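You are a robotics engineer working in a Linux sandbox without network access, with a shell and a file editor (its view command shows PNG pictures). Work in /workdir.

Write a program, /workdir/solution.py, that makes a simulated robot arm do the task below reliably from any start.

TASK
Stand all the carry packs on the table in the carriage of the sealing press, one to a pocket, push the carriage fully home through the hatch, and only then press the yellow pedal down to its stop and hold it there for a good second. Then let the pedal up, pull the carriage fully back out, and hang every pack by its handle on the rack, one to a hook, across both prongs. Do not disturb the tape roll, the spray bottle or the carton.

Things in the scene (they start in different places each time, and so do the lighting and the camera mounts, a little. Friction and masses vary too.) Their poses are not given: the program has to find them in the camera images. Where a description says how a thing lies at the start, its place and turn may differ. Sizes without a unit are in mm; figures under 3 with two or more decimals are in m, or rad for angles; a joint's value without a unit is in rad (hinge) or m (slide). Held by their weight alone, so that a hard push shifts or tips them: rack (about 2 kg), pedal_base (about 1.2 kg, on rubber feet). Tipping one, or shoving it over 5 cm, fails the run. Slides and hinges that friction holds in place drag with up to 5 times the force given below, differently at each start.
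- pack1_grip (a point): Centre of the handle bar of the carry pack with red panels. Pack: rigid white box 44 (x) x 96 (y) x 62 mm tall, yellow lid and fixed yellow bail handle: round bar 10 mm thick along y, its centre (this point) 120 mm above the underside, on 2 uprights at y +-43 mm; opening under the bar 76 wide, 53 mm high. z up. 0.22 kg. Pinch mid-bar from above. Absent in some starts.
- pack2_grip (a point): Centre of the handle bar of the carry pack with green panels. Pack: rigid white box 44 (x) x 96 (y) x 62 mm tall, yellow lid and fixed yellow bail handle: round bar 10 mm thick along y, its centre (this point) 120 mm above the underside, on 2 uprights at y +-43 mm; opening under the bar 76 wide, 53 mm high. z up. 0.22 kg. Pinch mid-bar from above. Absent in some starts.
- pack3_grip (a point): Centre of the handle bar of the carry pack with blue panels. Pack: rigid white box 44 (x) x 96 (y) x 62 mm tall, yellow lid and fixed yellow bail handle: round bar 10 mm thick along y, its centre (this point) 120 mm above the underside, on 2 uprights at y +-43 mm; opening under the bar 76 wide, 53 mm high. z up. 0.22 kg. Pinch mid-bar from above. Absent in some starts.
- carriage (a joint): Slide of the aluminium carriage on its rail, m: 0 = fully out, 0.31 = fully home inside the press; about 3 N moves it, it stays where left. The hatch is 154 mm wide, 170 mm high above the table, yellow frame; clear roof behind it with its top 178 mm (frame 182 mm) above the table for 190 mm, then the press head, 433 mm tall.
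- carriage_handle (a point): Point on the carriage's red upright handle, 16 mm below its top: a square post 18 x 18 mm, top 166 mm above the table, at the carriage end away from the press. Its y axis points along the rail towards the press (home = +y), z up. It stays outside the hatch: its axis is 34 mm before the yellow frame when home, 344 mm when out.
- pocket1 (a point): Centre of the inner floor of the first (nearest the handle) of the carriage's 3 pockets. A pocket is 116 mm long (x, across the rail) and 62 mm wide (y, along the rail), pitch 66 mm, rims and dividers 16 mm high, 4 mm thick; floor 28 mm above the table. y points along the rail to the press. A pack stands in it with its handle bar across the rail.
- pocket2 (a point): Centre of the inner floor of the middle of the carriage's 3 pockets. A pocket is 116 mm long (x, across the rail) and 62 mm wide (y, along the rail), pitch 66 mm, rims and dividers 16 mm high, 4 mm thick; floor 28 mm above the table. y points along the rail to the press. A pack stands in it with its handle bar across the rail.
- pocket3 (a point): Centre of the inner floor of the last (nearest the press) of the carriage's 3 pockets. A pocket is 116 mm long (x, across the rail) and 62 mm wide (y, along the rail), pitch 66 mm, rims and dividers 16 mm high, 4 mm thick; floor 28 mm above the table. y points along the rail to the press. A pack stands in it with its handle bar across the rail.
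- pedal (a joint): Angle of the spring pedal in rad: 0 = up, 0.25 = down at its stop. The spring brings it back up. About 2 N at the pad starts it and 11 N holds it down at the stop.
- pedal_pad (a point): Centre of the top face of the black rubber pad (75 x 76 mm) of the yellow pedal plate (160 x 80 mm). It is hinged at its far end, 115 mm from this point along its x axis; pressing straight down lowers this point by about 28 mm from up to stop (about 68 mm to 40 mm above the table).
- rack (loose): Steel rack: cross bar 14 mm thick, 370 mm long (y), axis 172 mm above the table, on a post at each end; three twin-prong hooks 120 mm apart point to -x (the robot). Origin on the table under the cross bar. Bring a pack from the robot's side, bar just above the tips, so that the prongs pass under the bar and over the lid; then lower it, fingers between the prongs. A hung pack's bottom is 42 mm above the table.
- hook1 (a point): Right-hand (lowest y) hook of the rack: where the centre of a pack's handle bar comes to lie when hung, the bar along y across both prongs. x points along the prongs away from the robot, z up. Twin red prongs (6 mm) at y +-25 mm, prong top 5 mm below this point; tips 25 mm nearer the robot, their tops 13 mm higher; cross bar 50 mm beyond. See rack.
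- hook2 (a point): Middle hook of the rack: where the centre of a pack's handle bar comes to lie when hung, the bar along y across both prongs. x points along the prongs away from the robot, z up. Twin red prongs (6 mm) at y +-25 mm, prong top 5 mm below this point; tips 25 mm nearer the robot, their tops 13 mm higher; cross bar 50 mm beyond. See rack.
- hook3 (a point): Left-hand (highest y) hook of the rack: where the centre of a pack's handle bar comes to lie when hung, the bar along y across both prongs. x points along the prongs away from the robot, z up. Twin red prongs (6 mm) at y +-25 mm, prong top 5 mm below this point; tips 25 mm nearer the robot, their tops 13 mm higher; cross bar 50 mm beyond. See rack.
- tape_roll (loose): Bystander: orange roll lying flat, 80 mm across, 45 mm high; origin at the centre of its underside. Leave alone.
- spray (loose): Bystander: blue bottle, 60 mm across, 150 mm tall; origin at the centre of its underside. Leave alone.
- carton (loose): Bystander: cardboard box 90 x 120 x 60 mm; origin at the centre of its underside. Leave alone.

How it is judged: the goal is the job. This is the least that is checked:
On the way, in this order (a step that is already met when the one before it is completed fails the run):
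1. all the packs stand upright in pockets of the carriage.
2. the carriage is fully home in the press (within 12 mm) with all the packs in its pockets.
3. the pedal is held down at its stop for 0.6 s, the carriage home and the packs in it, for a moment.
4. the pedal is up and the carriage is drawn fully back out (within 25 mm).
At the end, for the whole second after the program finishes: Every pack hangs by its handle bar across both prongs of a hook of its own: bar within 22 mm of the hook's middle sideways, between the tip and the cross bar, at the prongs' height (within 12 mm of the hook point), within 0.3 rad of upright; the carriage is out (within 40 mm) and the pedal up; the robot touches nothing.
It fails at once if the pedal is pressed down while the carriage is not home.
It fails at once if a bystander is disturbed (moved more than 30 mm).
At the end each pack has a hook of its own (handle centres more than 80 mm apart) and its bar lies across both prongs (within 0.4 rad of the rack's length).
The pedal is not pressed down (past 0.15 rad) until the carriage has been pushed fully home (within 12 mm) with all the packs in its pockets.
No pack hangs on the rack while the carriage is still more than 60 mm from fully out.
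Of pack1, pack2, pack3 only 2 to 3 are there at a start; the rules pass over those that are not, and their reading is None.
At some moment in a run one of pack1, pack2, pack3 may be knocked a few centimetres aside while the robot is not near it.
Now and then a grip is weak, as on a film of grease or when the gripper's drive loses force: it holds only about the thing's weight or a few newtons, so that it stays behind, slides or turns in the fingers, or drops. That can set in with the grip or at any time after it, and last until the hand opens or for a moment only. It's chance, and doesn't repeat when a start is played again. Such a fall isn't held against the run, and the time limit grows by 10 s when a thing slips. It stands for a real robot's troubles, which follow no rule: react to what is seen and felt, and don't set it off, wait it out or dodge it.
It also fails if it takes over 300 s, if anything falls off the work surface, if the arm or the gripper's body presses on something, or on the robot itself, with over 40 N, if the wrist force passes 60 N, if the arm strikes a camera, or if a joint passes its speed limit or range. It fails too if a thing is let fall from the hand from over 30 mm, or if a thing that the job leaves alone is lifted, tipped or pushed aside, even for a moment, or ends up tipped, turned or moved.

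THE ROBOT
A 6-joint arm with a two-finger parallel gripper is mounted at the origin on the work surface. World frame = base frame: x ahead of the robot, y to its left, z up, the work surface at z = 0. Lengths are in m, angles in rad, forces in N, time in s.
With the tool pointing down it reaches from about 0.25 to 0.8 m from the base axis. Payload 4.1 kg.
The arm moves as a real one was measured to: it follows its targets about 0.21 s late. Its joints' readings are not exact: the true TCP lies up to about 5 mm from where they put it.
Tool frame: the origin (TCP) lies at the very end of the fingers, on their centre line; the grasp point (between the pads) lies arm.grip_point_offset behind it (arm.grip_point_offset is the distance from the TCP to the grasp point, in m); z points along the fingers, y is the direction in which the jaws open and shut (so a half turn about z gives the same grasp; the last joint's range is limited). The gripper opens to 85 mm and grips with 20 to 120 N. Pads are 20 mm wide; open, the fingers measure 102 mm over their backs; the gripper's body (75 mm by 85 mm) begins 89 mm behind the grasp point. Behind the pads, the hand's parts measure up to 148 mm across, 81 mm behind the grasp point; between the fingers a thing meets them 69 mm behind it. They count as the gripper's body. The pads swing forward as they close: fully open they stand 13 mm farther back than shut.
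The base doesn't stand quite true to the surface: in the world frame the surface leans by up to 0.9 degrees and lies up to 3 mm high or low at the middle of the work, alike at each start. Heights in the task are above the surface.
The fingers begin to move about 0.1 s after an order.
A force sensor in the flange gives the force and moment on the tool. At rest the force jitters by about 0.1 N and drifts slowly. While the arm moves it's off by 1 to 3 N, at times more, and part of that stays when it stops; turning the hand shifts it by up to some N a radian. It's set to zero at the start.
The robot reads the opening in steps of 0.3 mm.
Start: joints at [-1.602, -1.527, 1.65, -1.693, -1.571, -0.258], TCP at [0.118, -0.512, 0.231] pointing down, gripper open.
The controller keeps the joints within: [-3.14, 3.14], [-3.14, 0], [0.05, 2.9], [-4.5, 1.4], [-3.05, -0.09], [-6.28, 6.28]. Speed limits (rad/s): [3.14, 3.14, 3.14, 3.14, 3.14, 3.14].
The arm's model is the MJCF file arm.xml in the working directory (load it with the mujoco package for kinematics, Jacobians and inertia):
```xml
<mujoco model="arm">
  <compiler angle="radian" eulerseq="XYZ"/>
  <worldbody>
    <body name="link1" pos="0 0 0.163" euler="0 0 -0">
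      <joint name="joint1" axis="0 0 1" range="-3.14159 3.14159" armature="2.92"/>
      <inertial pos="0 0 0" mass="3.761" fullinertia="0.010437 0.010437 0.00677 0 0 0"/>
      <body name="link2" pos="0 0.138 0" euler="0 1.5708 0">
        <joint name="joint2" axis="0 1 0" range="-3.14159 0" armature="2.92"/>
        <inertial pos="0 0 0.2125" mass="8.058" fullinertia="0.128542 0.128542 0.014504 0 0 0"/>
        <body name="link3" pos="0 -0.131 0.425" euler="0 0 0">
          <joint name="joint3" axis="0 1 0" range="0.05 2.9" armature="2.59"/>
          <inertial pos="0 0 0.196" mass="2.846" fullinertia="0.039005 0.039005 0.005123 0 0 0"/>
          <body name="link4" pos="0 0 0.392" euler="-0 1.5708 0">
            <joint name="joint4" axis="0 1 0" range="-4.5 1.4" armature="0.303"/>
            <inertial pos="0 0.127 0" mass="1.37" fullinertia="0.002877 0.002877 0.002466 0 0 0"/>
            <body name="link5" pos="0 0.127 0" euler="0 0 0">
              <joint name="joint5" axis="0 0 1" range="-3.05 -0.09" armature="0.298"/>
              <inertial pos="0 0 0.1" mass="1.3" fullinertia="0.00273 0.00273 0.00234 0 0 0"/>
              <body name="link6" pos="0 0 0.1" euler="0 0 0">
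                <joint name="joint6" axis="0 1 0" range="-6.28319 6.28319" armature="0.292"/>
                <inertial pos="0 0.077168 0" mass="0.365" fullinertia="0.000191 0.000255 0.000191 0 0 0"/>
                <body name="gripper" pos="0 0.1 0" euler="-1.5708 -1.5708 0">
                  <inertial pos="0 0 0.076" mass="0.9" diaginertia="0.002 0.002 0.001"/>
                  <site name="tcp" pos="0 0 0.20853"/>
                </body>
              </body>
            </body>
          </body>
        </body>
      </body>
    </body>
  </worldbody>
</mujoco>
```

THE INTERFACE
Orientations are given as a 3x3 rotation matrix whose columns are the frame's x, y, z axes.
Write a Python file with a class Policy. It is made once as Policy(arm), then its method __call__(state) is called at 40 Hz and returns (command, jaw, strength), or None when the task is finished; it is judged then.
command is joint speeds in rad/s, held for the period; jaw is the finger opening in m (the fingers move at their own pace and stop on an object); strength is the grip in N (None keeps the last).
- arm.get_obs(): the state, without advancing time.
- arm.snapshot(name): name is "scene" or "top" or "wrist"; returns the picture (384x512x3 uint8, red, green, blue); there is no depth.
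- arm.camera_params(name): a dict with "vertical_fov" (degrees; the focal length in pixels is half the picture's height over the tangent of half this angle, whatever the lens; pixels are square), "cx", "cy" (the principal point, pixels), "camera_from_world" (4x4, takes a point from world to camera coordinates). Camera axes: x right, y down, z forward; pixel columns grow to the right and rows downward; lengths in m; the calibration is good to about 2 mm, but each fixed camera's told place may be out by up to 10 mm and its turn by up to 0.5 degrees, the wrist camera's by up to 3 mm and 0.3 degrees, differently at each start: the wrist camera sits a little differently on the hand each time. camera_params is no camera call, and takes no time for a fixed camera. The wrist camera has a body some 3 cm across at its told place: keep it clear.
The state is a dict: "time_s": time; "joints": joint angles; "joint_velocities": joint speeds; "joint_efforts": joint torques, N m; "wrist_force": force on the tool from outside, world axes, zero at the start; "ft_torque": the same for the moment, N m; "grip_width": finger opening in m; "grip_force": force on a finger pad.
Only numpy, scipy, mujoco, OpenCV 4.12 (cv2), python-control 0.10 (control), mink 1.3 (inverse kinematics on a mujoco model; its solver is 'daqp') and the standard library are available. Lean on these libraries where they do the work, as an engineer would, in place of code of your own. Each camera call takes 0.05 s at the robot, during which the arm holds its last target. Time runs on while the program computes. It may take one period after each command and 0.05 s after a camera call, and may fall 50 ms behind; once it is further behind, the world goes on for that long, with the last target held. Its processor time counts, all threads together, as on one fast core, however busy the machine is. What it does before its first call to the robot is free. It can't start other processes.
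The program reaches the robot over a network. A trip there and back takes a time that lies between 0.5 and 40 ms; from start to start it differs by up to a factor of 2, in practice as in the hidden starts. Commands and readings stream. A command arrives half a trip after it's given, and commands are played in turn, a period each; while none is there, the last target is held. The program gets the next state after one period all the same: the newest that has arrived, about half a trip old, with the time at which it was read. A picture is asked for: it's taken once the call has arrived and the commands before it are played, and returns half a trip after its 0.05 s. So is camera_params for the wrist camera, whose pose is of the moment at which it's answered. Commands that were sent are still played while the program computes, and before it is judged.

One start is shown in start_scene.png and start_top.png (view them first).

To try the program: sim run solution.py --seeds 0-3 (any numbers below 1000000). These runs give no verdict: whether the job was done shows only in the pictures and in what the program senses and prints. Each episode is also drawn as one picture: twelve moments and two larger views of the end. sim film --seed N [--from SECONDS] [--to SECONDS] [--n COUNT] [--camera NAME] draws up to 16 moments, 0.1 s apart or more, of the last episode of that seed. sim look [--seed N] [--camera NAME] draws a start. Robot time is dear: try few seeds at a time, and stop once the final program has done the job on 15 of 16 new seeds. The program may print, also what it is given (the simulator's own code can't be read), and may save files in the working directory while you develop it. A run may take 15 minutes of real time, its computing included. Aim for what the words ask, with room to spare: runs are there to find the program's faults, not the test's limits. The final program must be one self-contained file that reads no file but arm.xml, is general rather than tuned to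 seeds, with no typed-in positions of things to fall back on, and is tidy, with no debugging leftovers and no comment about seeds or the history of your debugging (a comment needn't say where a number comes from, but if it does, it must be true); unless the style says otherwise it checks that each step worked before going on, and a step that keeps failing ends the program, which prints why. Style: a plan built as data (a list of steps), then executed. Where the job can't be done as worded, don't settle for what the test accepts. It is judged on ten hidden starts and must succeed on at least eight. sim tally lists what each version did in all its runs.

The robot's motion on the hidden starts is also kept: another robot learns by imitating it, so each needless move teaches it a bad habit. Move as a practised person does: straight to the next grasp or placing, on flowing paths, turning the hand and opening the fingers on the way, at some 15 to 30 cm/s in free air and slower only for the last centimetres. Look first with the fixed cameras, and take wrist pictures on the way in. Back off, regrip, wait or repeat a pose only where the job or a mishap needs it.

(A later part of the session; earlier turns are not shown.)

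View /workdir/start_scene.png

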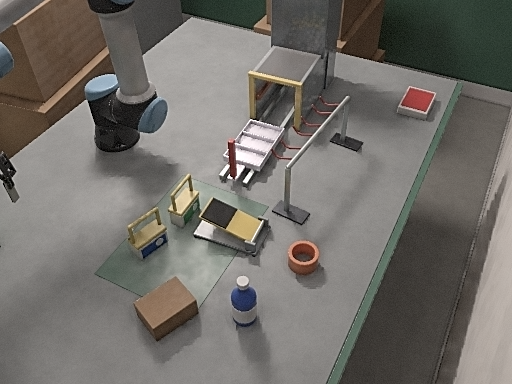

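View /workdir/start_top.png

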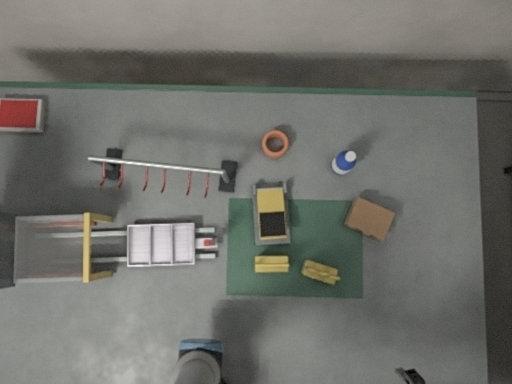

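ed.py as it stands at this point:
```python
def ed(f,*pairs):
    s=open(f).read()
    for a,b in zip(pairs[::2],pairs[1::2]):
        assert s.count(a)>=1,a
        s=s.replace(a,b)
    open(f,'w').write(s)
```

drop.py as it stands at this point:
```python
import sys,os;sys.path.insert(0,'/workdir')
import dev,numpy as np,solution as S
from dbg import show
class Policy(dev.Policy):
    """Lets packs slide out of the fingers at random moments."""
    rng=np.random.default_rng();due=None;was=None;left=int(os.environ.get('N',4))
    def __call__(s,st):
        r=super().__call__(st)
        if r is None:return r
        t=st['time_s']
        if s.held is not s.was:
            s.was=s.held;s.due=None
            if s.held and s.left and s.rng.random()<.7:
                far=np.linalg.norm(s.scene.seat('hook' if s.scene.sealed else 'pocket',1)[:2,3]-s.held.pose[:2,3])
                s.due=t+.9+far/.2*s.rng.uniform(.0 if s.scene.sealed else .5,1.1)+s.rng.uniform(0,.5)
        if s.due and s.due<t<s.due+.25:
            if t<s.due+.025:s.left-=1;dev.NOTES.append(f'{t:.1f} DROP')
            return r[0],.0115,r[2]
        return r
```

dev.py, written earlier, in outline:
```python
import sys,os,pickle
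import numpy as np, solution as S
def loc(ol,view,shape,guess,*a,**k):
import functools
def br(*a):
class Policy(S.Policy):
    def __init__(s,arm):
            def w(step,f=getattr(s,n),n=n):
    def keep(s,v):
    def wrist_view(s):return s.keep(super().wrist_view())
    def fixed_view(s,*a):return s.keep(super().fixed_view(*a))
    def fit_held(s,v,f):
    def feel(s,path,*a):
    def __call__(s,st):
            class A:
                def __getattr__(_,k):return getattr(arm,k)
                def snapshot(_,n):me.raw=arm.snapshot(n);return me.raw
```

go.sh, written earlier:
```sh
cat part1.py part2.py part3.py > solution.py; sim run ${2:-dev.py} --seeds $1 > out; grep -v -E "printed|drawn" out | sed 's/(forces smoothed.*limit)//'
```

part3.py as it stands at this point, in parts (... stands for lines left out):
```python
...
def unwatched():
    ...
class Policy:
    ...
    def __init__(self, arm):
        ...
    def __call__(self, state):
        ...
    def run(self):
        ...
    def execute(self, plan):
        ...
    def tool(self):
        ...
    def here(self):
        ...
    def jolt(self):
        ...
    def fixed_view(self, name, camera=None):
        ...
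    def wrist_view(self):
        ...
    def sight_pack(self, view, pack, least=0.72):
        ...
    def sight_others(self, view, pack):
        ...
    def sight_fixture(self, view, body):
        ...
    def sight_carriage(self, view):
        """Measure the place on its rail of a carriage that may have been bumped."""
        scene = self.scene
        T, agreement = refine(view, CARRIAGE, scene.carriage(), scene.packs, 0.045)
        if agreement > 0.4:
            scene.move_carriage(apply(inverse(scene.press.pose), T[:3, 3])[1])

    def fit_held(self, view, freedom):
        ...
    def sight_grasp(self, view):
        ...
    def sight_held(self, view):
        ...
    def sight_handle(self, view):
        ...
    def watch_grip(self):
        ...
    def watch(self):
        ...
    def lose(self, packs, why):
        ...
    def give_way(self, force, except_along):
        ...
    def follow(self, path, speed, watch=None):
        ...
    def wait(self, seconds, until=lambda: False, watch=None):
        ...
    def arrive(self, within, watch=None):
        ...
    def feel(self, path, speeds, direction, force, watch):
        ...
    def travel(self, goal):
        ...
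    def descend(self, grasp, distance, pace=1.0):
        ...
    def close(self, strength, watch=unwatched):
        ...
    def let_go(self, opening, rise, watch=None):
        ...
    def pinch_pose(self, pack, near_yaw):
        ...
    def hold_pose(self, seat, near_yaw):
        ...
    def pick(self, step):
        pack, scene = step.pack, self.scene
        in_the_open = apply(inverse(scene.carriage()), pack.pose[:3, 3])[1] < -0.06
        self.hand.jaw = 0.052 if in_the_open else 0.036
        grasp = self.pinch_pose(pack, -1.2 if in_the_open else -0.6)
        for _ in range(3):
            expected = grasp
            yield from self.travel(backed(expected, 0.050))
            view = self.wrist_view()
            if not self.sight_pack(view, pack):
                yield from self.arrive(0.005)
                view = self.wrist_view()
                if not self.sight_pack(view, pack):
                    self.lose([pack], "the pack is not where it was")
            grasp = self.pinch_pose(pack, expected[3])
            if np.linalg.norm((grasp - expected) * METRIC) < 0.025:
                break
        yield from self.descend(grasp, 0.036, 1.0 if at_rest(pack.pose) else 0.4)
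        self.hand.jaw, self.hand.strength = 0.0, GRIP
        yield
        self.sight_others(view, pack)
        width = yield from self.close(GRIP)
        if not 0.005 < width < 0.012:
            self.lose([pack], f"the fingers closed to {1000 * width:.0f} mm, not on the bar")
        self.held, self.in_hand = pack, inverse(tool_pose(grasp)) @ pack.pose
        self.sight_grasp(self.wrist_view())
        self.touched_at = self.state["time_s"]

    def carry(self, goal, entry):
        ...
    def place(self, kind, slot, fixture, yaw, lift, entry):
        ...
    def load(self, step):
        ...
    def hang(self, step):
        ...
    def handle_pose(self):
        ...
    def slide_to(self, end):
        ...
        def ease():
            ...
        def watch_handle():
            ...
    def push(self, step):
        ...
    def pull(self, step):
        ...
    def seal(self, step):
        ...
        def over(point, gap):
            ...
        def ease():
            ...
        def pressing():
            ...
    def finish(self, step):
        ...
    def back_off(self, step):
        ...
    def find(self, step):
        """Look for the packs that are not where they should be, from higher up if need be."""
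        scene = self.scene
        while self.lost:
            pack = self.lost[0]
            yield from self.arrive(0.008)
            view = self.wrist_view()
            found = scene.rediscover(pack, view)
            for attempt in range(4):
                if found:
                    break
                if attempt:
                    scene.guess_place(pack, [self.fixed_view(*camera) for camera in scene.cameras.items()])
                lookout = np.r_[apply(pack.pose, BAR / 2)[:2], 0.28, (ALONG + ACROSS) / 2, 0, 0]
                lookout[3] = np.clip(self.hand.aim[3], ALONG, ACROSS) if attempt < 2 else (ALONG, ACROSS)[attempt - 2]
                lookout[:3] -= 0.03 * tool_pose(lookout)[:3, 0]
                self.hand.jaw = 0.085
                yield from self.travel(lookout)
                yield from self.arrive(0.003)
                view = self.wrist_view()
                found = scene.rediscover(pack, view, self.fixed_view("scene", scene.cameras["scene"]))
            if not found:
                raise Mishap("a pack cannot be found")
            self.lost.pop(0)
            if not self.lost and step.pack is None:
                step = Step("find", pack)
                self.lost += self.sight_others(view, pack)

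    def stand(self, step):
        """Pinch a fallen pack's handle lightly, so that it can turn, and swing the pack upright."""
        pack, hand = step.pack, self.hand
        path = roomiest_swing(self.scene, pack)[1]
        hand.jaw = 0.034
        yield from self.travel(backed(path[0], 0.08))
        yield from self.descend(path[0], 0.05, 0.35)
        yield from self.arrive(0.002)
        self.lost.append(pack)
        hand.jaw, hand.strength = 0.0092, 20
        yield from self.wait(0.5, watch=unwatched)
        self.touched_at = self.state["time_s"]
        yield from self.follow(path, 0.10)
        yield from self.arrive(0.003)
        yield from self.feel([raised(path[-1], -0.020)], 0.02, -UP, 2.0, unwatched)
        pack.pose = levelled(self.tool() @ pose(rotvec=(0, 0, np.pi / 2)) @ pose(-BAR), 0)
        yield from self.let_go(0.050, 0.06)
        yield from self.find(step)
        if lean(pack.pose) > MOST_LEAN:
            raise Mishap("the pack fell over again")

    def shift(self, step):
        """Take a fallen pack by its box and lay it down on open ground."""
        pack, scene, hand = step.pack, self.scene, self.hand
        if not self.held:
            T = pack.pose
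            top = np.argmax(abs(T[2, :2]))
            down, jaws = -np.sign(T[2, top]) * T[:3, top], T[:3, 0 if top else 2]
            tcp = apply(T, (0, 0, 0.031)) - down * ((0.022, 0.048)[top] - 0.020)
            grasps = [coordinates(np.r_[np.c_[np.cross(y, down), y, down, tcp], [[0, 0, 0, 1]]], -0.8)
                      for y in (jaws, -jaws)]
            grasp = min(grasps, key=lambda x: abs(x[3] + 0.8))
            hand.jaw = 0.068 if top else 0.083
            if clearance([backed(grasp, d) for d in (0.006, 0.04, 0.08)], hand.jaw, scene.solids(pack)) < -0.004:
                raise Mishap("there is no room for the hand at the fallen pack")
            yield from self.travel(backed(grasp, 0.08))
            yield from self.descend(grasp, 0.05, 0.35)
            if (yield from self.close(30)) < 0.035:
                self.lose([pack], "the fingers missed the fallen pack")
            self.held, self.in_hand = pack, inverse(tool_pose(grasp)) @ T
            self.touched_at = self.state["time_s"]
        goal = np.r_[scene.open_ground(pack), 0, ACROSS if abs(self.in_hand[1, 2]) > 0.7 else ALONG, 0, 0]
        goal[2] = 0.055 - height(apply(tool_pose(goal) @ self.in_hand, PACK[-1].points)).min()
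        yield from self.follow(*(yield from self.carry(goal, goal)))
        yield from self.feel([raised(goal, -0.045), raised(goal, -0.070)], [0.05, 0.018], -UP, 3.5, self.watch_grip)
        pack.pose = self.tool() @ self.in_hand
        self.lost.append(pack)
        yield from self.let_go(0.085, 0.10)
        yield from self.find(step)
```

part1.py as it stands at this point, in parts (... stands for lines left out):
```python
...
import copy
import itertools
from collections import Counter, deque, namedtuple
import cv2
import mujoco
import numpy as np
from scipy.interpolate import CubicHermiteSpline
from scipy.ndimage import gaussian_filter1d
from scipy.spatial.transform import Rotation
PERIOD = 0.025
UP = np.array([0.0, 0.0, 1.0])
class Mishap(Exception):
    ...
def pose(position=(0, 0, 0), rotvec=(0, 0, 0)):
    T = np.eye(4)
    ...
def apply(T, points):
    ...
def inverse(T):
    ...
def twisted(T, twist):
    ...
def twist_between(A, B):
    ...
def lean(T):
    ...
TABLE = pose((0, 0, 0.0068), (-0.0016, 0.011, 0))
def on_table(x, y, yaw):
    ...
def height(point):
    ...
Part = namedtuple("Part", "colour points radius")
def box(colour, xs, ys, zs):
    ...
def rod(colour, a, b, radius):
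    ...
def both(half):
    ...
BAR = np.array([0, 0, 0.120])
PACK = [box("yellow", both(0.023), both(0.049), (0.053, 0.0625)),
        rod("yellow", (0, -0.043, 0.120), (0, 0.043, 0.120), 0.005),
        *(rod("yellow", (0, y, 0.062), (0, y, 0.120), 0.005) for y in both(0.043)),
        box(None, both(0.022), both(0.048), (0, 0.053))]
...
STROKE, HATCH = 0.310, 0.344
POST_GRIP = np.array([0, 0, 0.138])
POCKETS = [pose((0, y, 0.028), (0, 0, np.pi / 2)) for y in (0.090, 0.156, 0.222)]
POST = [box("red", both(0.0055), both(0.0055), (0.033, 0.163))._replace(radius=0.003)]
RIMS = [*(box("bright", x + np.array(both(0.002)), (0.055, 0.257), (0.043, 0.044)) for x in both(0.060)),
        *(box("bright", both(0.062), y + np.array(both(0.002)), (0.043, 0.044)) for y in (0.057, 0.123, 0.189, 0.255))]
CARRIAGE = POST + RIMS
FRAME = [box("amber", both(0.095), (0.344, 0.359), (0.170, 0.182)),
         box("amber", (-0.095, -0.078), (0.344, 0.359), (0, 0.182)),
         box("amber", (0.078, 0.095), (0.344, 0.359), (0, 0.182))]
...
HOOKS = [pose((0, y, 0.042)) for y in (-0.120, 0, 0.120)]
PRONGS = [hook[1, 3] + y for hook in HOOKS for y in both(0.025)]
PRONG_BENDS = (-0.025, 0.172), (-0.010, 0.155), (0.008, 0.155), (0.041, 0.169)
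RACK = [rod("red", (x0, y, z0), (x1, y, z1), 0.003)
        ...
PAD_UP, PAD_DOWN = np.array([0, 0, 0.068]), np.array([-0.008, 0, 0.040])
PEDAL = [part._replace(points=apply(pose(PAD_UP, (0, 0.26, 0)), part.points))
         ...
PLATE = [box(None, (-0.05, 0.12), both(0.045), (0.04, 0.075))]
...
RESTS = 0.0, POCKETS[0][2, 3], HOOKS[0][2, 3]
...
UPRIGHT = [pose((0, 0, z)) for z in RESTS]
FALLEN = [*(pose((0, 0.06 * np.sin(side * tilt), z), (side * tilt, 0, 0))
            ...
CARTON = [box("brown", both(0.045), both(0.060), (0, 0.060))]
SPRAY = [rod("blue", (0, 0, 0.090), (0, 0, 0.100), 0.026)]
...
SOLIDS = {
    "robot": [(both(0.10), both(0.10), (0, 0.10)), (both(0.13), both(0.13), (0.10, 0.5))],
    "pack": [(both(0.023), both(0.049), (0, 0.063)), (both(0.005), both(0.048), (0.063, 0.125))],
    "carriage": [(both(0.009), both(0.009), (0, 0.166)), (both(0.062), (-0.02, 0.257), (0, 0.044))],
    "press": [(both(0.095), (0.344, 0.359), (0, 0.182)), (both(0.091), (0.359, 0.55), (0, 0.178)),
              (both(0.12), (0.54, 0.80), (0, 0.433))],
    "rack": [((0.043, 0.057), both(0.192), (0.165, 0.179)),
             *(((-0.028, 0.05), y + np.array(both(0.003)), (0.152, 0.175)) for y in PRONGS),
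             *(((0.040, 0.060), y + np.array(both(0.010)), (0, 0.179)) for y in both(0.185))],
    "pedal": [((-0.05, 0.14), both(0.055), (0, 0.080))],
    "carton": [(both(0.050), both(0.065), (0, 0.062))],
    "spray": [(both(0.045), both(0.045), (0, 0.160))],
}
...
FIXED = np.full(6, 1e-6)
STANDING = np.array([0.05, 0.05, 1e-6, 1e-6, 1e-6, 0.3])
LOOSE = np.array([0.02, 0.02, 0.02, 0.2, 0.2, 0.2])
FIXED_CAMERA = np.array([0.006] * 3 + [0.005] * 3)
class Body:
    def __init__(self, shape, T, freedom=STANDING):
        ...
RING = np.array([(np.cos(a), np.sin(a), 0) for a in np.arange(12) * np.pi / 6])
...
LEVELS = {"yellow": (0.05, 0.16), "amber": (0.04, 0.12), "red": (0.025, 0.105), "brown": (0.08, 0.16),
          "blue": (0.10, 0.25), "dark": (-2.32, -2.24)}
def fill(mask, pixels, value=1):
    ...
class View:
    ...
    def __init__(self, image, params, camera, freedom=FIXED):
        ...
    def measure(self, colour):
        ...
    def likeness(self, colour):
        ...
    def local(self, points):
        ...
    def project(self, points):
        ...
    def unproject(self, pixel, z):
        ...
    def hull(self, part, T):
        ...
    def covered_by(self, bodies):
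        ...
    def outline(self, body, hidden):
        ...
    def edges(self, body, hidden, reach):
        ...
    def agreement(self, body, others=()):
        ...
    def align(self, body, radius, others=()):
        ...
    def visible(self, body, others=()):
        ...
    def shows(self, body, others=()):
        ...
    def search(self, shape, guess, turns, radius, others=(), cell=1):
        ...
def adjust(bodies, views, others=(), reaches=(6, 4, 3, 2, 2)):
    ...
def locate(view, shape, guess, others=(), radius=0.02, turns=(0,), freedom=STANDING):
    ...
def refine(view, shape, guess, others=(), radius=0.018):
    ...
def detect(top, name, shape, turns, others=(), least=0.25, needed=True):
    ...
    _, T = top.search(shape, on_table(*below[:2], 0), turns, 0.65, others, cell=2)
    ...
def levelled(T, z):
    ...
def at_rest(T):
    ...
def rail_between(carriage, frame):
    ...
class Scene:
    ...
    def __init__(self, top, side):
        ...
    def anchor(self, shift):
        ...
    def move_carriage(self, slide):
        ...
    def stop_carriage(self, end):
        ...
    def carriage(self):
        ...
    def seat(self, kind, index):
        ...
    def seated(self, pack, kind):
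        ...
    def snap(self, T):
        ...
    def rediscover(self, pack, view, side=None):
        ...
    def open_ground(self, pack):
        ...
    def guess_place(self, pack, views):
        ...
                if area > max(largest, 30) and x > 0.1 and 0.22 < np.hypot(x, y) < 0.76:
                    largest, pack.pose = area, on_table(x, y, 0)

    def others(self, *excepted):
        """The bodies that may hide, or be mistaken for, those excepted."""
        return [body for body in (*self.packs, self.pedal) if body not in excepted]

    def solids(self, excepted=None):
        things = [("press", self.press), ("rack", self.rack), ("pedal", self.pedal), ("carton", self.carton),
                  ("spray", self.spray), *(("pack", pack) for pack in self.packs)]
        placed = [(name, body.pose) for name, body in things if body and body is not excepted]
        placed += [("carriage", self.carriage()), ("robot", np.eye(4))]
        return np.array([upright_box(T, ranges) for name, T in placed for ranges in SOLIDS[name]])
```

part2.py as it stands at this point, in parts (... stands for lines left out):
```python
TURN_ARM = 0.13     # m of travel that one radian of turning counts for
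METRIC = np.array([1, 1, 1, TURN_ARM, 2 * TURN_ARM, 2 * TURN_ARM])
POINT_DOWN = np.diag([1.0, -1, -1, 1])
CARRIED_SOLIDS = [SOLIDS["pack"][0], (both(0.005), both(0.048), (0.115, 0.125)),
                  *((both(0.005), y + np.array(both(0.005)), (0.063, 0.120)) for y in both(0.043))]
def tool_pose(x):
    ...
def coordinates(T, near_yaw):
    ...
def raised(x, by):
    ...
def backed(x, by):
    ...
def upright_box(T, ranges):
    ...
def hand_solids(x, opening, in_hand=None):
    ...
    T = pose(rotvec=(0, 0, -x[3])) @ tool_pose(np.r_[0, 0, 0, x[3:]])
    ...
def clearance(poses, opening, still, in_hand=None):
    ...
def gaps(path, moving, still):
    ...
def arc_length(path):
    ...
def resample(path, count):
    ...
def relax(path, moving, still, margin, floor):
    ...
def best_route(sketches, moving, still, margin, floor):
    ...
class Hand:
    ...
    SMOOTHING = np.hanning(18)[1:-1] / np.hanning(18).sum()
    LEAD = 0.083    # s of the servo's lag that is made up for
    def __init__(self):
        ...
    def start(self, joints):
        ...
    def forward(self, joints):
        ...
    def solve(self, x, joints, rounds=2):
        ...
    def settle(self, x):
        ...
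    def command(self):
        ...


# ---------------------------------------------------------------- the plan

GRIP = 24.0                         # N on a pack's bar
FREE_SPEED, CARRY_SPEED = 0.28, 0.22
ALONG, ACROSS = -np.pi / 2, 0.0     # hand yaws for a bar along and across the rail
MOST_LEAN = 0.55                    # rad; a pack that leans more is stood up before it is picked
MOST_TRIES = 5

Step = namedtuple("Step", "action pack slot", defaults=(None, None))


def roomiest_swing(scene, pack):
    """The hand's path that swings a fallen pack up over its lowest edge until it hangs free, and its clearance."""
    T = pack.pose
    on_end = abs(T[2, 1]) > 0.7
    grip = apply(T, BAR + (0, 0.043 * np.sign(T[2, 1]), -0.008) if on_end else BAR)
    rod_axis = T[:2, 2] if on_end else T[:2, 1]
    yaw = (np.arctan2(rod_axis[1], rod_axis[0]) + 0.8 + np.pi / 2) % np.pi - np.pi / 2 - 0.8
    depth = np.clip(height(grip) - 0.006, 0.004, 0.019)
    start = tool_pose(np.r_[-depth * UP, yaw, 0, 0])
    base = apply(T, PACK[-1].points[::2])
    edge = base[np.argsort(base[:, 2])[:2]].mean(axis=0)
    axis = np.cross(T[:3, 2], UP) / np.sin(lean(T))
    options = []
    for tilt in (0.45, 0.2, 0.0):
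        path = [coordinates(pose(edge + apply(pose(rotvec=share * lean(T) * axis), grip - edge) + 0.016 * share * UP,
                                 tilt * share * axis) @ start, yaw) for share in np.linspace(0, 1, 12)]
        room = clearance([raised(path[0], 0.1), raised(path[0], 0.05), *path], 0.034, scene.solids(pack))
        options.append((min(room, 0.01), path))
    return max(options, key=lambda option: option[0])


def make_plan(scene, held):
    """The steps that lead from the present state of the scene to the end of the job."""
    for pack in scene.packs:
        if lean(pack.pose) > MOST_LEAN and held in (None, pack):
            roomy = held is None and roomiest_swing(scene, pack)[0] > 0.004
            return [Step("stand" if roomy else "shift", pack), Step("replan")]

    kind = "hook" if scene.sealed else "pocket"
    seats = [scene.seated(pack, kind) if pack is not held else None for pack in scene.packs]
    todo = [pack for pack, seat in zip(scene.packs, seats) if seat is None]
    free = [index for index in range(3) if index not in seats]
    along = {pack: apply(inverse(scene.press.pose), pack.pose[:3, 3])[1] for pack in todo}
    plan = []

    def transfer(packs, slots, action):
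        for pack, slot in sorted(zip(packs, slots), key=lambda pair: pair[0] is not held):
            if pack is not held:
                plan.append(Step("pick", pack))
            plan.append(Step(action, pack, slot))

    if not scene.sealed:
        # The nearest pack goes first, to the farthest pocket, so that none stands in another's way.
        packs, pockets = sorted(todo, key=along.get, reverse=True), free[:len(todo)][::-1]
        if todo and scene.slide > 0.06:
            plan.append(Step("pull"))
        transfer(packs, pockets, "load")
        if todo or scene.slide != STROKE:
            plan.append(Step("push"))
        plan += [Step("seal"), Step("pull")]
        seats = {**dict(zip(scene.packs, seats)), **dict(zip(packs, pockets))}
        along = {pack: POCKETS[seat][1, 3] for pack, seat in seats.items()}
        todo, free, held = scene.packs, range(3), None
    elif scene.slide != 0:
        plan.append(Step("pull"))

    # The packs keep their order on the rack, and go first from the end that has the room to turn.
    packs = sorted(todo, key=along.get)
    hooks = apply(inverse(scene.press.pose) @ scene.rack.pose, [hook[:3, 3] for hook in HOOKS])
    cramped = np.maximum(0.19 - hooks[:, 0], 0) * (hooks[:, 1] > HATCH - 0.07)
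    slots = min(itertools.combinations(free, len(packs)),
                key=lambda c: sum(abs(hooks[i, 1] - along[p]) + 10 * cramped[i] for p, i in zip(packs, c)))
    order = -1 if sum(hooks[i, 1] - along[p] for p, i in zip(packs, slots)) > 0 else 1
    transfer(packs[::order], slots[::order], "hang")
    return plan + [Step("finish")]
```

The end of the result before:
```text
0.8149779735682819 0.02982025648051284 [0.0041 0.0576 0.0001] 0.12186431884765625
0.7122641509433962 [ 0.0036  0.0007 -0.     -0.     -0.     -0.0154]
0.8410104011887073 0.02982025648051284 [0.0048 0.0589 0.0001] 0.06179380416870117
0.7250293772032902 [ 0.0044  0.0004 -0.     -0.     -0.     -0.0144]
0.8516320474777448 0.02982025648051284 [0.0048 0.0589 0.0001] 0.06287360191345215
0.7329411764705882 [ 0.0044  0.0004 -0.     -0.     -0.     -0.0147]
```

```bash
cd /workdir && python - <<'E'
from ed import ed
ed('part3.py',"if agreement > 0.4:\n            scene.move","if agreement > 0.55:\n            scene.move")
E
cat > knock.py <<'E'
import sys;sys.path.insert(0,'/workdir')
import drop,numpy as np,solution as S
class Policy(drop.Policy):
    def execute(s,plan):
        p=[x.pack for x in plan if x.action=='pick'][s.rng.integers(2)];a=s.rng.uniform(0,7)
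        p.pose=S.levelled(S.twisted(p.pose,np.r_[.045*np.cos(a),.045*np.sin(a),0,0,0,s.rng.uniform(-.5,.5)]),0)
        yield from super().execute(plan)
E
sh go.sh 20-23 knock.py
```

```text
seed 20: ran (32.54 s, 2.63 s of it while the program computed)
  peaks : {'wrist_N': 4.1, 'joint_speed': 0.3}
    id 6219
    5.9 s: load: the pack slipped from the fingers.
    10.4 s: load: the pack slipped from the fingers.
    18.8 s: load: the pack slipped from the fingers.
    25.2 s: pick: the fingers closed to 0 mm, not on the bar.
    27.9 s: shift: there is no room for the hand at the fallen pack.
    29.4 s: shift: there is no room for the hand at the fallen pack.
    30.0 s: shift: there is no room for the hand at the fallen pack.
    30.6 s: shift: there is no room for the hand at the fallen pack.
    31.2 s: shift: there is no room for the hand at the fallen pack.
    Stopped: shift failed 5 times, at last because there is no room for the hand at the fallen pack.
seed 21: ran (81.95 s, 2.94 s of it while the program computed)
  peaks : {'wrist_N': 26.47, 'joint_speed': 0.55}
    id 6220
    24.9 s: load: the pack slipped from the fingers.
    39.6 s: load: the pack slipped from the fingers.
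    61.9 s: hang: the pack slipped from the fingers.
    65.9 s: hang: the pack slipped from the fingers.
    Done: 3 packs sealed and hung.
seed 22: ran (66.72 s, 2.73 s of it while the program computed)
  peaks : {'wrist_N': 27.58, 'joint_speed': 0.56}
    id 6224
    5.8 s: load: the pack slipped from the fingers.
    14.0 s: stand: the hand met something.
    21.5 s: load: the pack slipped from the fingers.
    25.5 s: load: the pack slipped from the fingers.
    34.3 s: load: the pack slipped from the fingers.
    Done: 2 packs sealed and hung.
seed 23: ran (98.03 s, 4.18 s of it while the program computed)
  peaks : {'wrist_N': 28.73, 'joint_speed': 0.54}
    id 6222
    6.4 s: load: the pack slipped from the fingers.
    12.3 s: shift: the fingers missed the fallen pack.
    36.4 s: load: the pack slipped from the fingers.
    43.9 s: load: the pack slipped from the fingers.
    84.3 s: hang: the pack slipped from the fingers.
    Done: 3 packs sealed and hung.
4 run
```

```bash
cd /workdir && python rd.py 6219 | awk '/REDISCOVER|^[0-9]|route|feel/' | head -60; python rd.py 6224 | awk '/REDISCOVER|^[0-9]|route|feel/' | head -30;python rd.py 6222 | awk '/REDISCOVER|^[0-9]|route|feel/' | head -40;  python rd.py 6219 p
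```

View /workdir/m.png

```text
0.1 pick 0 None
   route len=0.49 room=61 ends=212,61 zmax=0.231
3.7 load 0 2
   route len=0.45 room=12 ends=55,12 zmax=0.176
5.8 DROP
5.9 s: load: the pack slipped from the fingers.
5.9 back_off  None
6.3 find  None
   REDISCOVER True lean=0.11 [0.36  0.151 0.039] u=[ 0.1  -0.03  0.99]
6.7 pick 0 None
   route len=0.05 room=24 ends=55,24 zmax=0.224
8.8 load 0 2
   route len=0.12 room=12 ends=13,12 zmax=0.170
10.2 DROP
10.4 s: load: the pack slipped from the fingers.
10.4 back_off  None
10.8 find  None
   REDISCOVER True lean=0.01 [0.426 0.25  0.03 ] u=[0.01 0.   1.  ]
11.2 pick 1 None
   route len=0.60 room=25 ends=36,61 zmax=0.194
   route len=0.05 room=25 ends=25,39 zmax=0.166
15.5 load 1 1
   route len=0.57 room=12 ends=46,12 zmax=0.175
18.8 s: load: the pack slipped from the fingers.
18.8 back_off  None
19.2 find  None
   REDISCOVER False lean=0.01 [0.406 0.167 0.055] u=[0.01 0.   1.  ]
   route len=0.08 room=35 ends=35,109 zmax=0.290
   REDISCOVER True lean=0.30 [0.415 0.23  0.037] u=[ 0.   -0.29  0.96]
20.6 pick 1 None
   route len=0.13 room=27 ends=104,27 zmax=0.280
   route len=0.04 room=12 ends=20,12 zmax=0.186
   route len=0.10 room=-2 ends=-0,-2 zmax=0.200
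25.2 s: pick: the fingers closed to 0 mm, not on the bar.
25.2 back_off  None
25.6 find  None
   REDISCOVER False lean=0.59 [0.401 0.249 0.032] u=[ 0.17 -0.53  0.83]
   route len=0.29 room=-23 ends=-23,98 zmax=0.299
   REDISCOVER True lean=0.68 [0.415 0.173 0.04 ] u=[0.01 0.63 0.78]
27.9 shift 1 None
27.9 s: shift: there is no room for the hand at the fallen pack.
27.9 back_off  None
29.4 find  None
29.4 shift 1 None
29.4 s: shift: there is no room for the hand at the fallen pack.
29.4 back_off  None
30.0 find  None
30.0 shift 1 None
30.0 s: shift: there is no room for the hand at the fallen pack.
30.0 back_off  None
30.6 find  None
30.6 shift 1 None
30.6 s: shift: there is no room for the hand at the fallen pack.
30.6 back_off  None
31.2 find  None
31.2 shift 1 None
31.2 s: shift: there is no room for the hand at the fallen pack.
0.1 pick 0 None
   route len=0.37 room=61 ends=225,61 zmax=0.231
3.3 load 0 1
   route len=0.51 room=13 ends=88,13 zmax=0.173
5.6 DROP
5.8 s: load: the pack slipped from the fingers.
5.8 back_off  None
6.2 find  None
   REDISCOVER False lean=0.01 [0.428 0.086 0.072] u=[ 0.01 -0.    1.  ]
   route len=0.07 room=24 ends=24,92 zmax=0.289
   REDISCOVER True lean=1.56 [0.365 0.122 0.052] u=[-0.98  0.21  0.01]
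7.5 stand 0 None
   route len=0.18 room=77 ends=113,77 zmax=0.280
14.0 s: stand: the hand met something.
14.0 back_off  None
14.4 find  None
   REDISCOVER False lean=1.56 [0.365 0.122 0.052] u=[-0.98  0.21  0.01]
   route len=0.20 room=63 ends=63,98 zmax=0.315
   REDISCOVER True lean=0.50 [0.391 0.116 0.02 ] u=[-0.48  0.05  0.88]
16.5 pick 0 None
   route len=0.23 room=-3 ends=-3,0 zmax=0.280
20.2 load 0 1
   route len=0.16 room=13 ends=37,13 zmax=0.177
21.4 DROP
21.5 s: load: the pack slipped from the fingers.
21.5 back_off  None
21.9 find  None
   REDISCOVER True lean=0.01 [0.377 0.143 0.002] u=[0.01 0.   1.  ]
22.3 pick 0 None
   route len=0.07 room=29 ends=95,29 zmax=0.224
0.1 pick 1 None
   route len=0.45 room=60 ends=241,60 zmax=0.231
   route len=0.05 room=25 ends=25,39 zmax=0.167
4.0 load 1 2
   route len=0.46 room=10 ends=10,12 zmax=0.177
6.3 DROP
6.4 s: load: the pack slipped from the fingers.
6.4 back_off  None
6.8 find  None
   REDISCOVER False lean=0.01 [0.421 0.141 0.074] u=[0.01 0.   1.  ]
   route len=0.07 room=24 ends=24,90 zmax=0.289
   REDISCOVER True lean=1.52 [0.461 0.165 0.073] u=[-0.07 -1.    0.05]
8.2 shift 1 None
   route len=0.13 room=73 ends=93,74 zmax=0.280
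12.3 s: shift: the fingers missed the fallen pack.
12.3 back_off  None
12.8 find  None
   REDISCOVER False lean=1.52 [0.461 0.165 0.073] u=[-0.07 -1.    0.05]
   route len=0.18 room=22 ends=22,125 zmax=0.293
   REDISCOVER True lean=1.28 [0.462 0.171 0.057] u=[-0.08 -0.96  0.29]
14.5 shift 1 None
   route len=0.17 room=23 ends=97,23 zmax=0.280
   route len=0.22 room=19 ends=19,54 zmax=0.094
19.7 DROP
   21.32 feel True to-end=[ 0.  -0.  24.7]
22.1 find 1 None
   REDISCOVER False lean=1.57 [0.26  0.251 0.036] u=[-0. -1.  0.]
   route len=0.16 room=60 ends=62,60 zmax=0.293
   REDISCOVER True lean=1.54 [0.26  0.249 0.026] u=[ 0.   -1.    0.03]
23.7 stand 1 None
   route len=0.18 room=60 ends=60,60 zmax=0.280
   31.47 feel True to-end=[-0.1 -0.  11.2]
32.0 find 1 None
   REDISCOVER True lean=0.01 [0.259 0.267 0.004] u=[0.01 0.   1.  ]
32.4 pick 1 None
   route len=0.12 room=20 ends=27,20 zmax=0.168
34.2 load 1 2
   route len=0.21 room=12 ends=54,12 zmax=0.171
36.3 DROP
36.4 s: load: the pack slipped from the fingers.
```

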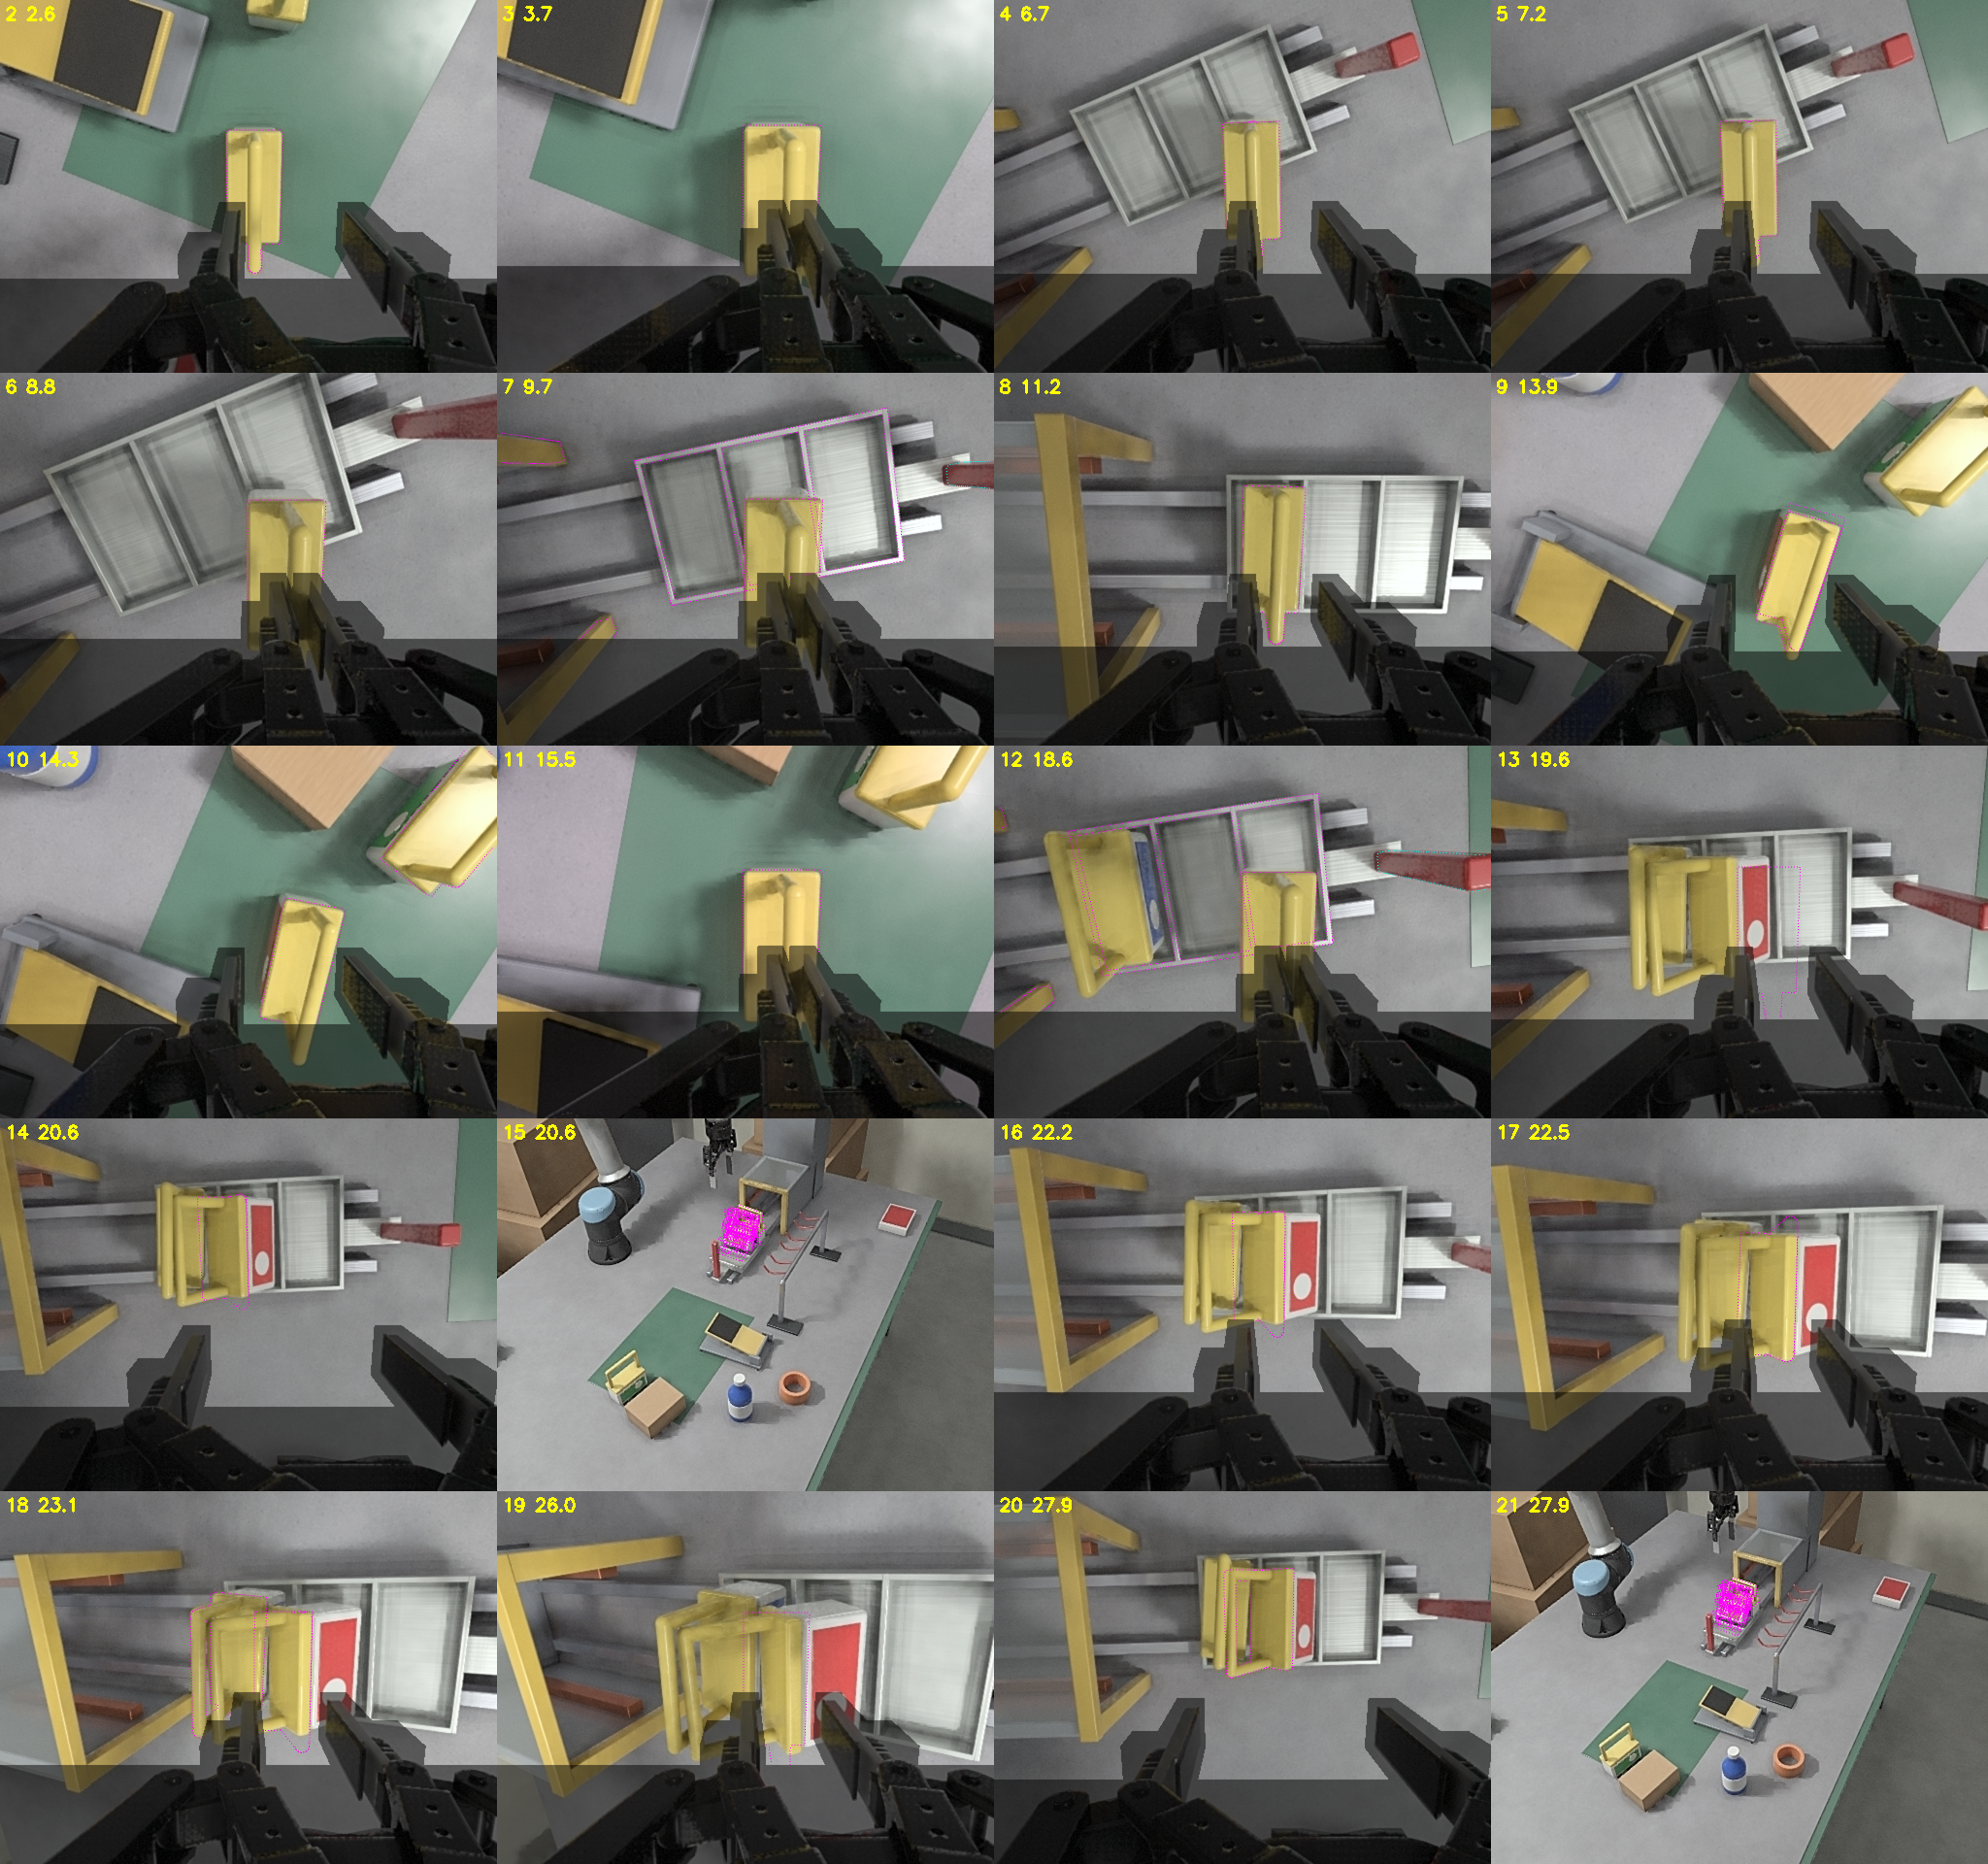

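```bash
cd /workdir && cat > e.py <<'E'
from ed import ed
ed('part1.py','''    def solids(self, excepted=None):''','''    def solids(self, *excepted):''',"if body and body is not excepted]","if body and body not in excepted]")
ed('part2.py','''def roomiest_swing(scene, pack):
    """The hand's path that swings a fallen pack up over its lowest edge until it hangs free, and its clearance."""
    T = pack.pose
''','''def roomiest_swing(T, still):
    """The clearance and the hand's path for swinging up a pack that has fallen to T, until it hangs free."""
''',"0.034, scene.solids(pack))","0.034, still)",
'''def make_plan(''','''def box_grasp(T, still):
    """The clearance, hand pose and opening for taking a pack that has fallen to T by its box."""
    top = np.argmax(abs(T[2, :2]))
    down, jaws = -np.sign(T[2, top]) * T[:3, top], T[:3, 0 if top else 2]
    tcp = apply(T, (0, 0, 0.031)) - down * ((0.022, 0.048)[top] - 0.020)
    grasp = min((coordinates(np.r_[np.c_[np.cross(y, down), y, down, tcp], [[0, 0, 0, 1]]], BETWEEN)
                 for y in (jaws, -jaws)), key=lambda x: abs(x[3] - BETWEEN))
    opening = 0.068 if top else 0.083
    return clearance([backed(grasp, d) for d in (0.006, 0.04, 0.08)], opening, still), grasp, opening


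def make_plan(''',
'''            roomy = held is None and roomiest_swing(scene, pack)[0] > 0.004
            return [Step("stand" if roomy else "shift", pack), Step("replan")]''',
'''            still = scene.solids(pack)
            shift = held or roomiest_swing(pack.pose, still)[0] < 0.004 and box_grasp(pack.pose, still)[0] > -0.004
            return [Step("shift" if shift else "stand", pack), Step("replan")]''',
'''MOST_LEAN = 0.55''','''BETWEEN = (ALONG + ACROSS) / 2
MOST_LEAN = 0.55''',
"+ 0.8 + np.pi / 2) % np.pi - np.pi / 2 - 0.8","- BETWEEN + np.pi / 2) % np.pi - np.pi / 2 + BETWEEN")
s=open('part3.py').read()
a=s.index("            T = pack.pose\n            top");b=s.index("            yield from self.travel(backed(grasp, 0.08))")
s=s[:a]+"            _, grasp, hand.jaw = box_grasp(pack.pose, scene.solids(pack))\n"+s[b:]
open('part3.py','w').write(s)
ed('part3.py',"inverse(tool_pose(grasp)) @ T\n","inverse(tool_pose(grasp)) @ pack.pose\n",
'''        pack, hand = step.pack, self.hand
        path = roomiest_swing(self.scene, pack)[1]
        hand.jaw = 0.034
        yield from self.travel(backed(path[0], 0.08))
        yield from self.descend(path[0], 0.05, 0.35)
''','''        pack, scene, hand = step.pack, self.scene, self.hand
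        room, path = roomiest_swing(pack.pose, scene.solids(pack))
        hand.jaw, pace = (0.034, 0.35) if room > 0.004 else (0.020, 0.15)
        # Where it is cramped the fingers may ease other packs aside, but nothing that is fixed.
        if room < 0.004:
            room, path = roomiest_swing(pack.pose, scene.solids(*scene.packs))
        if room < -0.010:
            self.lose([pack], "there is no room for the hand at the fallen pack")
        yield from self.travel(backed(path[0], 0.08))
        yield from self.descend(path[0], 0.05, pace)
''',"(ALONG + ACROSS) / 2, 0, 0]","BETWEEN, 0, 0]")
E
python e.py; cat > lean.py <<'E'
import sys;sys.path.insert(0,'/workdir')
import dev,numpy as np,solution as S
class Policy(dev.Policy):
    """Drops the second pack just before it is over its pocket."""
    due=None;n=0
    def load(s,step):
        s.n+=1
        if s.n==2:s.watchfor=step.slot
        yield from super().load(step)
    def push(s,step):
        raise SystemExit;yield
    def __call__(s,st):
        try:r=super().__call__(st)
        except SystemExit:print('loaded');return None
        if r is None:return r
        t=st['time_s']
        if s.due is None and s.n>=2 and s.held and np.linalg.norm(s.here()[:2]-s.scene.seat('pocket',s.watchfor)[:2,3])<.04:s.due=t;dev.NOTES.append(f'{t} DROP')
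        if s.due and t<s.due+.25:return r[0],.0115,r[2]
        return r
E
sh go.sh 20,24,25 lean.py
```

```text
seed 20: ran (27.46 s, 0.51 s of it while the program computed)
  peaks : {'wrist_N': 20.82, 'joint_speed': 0.22}
    id 14963
    15.5 s: load: the pack slipped from the fingers.
    loaded
seed 24: ran (34.08 s, 0.62 s of it while the program computed)
  peaks : {'wrist_N': 21.4, 'joint_speed': 0.35}
    id 14967
    6.5 s: load: the pack slipped from the fingers.
    9.6 s: load: the pack slipped from the fingers.
    loaded
seed 25: ran (16.23 s, 0.43 s of it while the program computed)
  peaks : {'wrist_N': 18.01, 'joint_speed': 0.25}
    id 14966
    13.9 s: load: the pack slipped from the fingers.
    loaded
3 run
```

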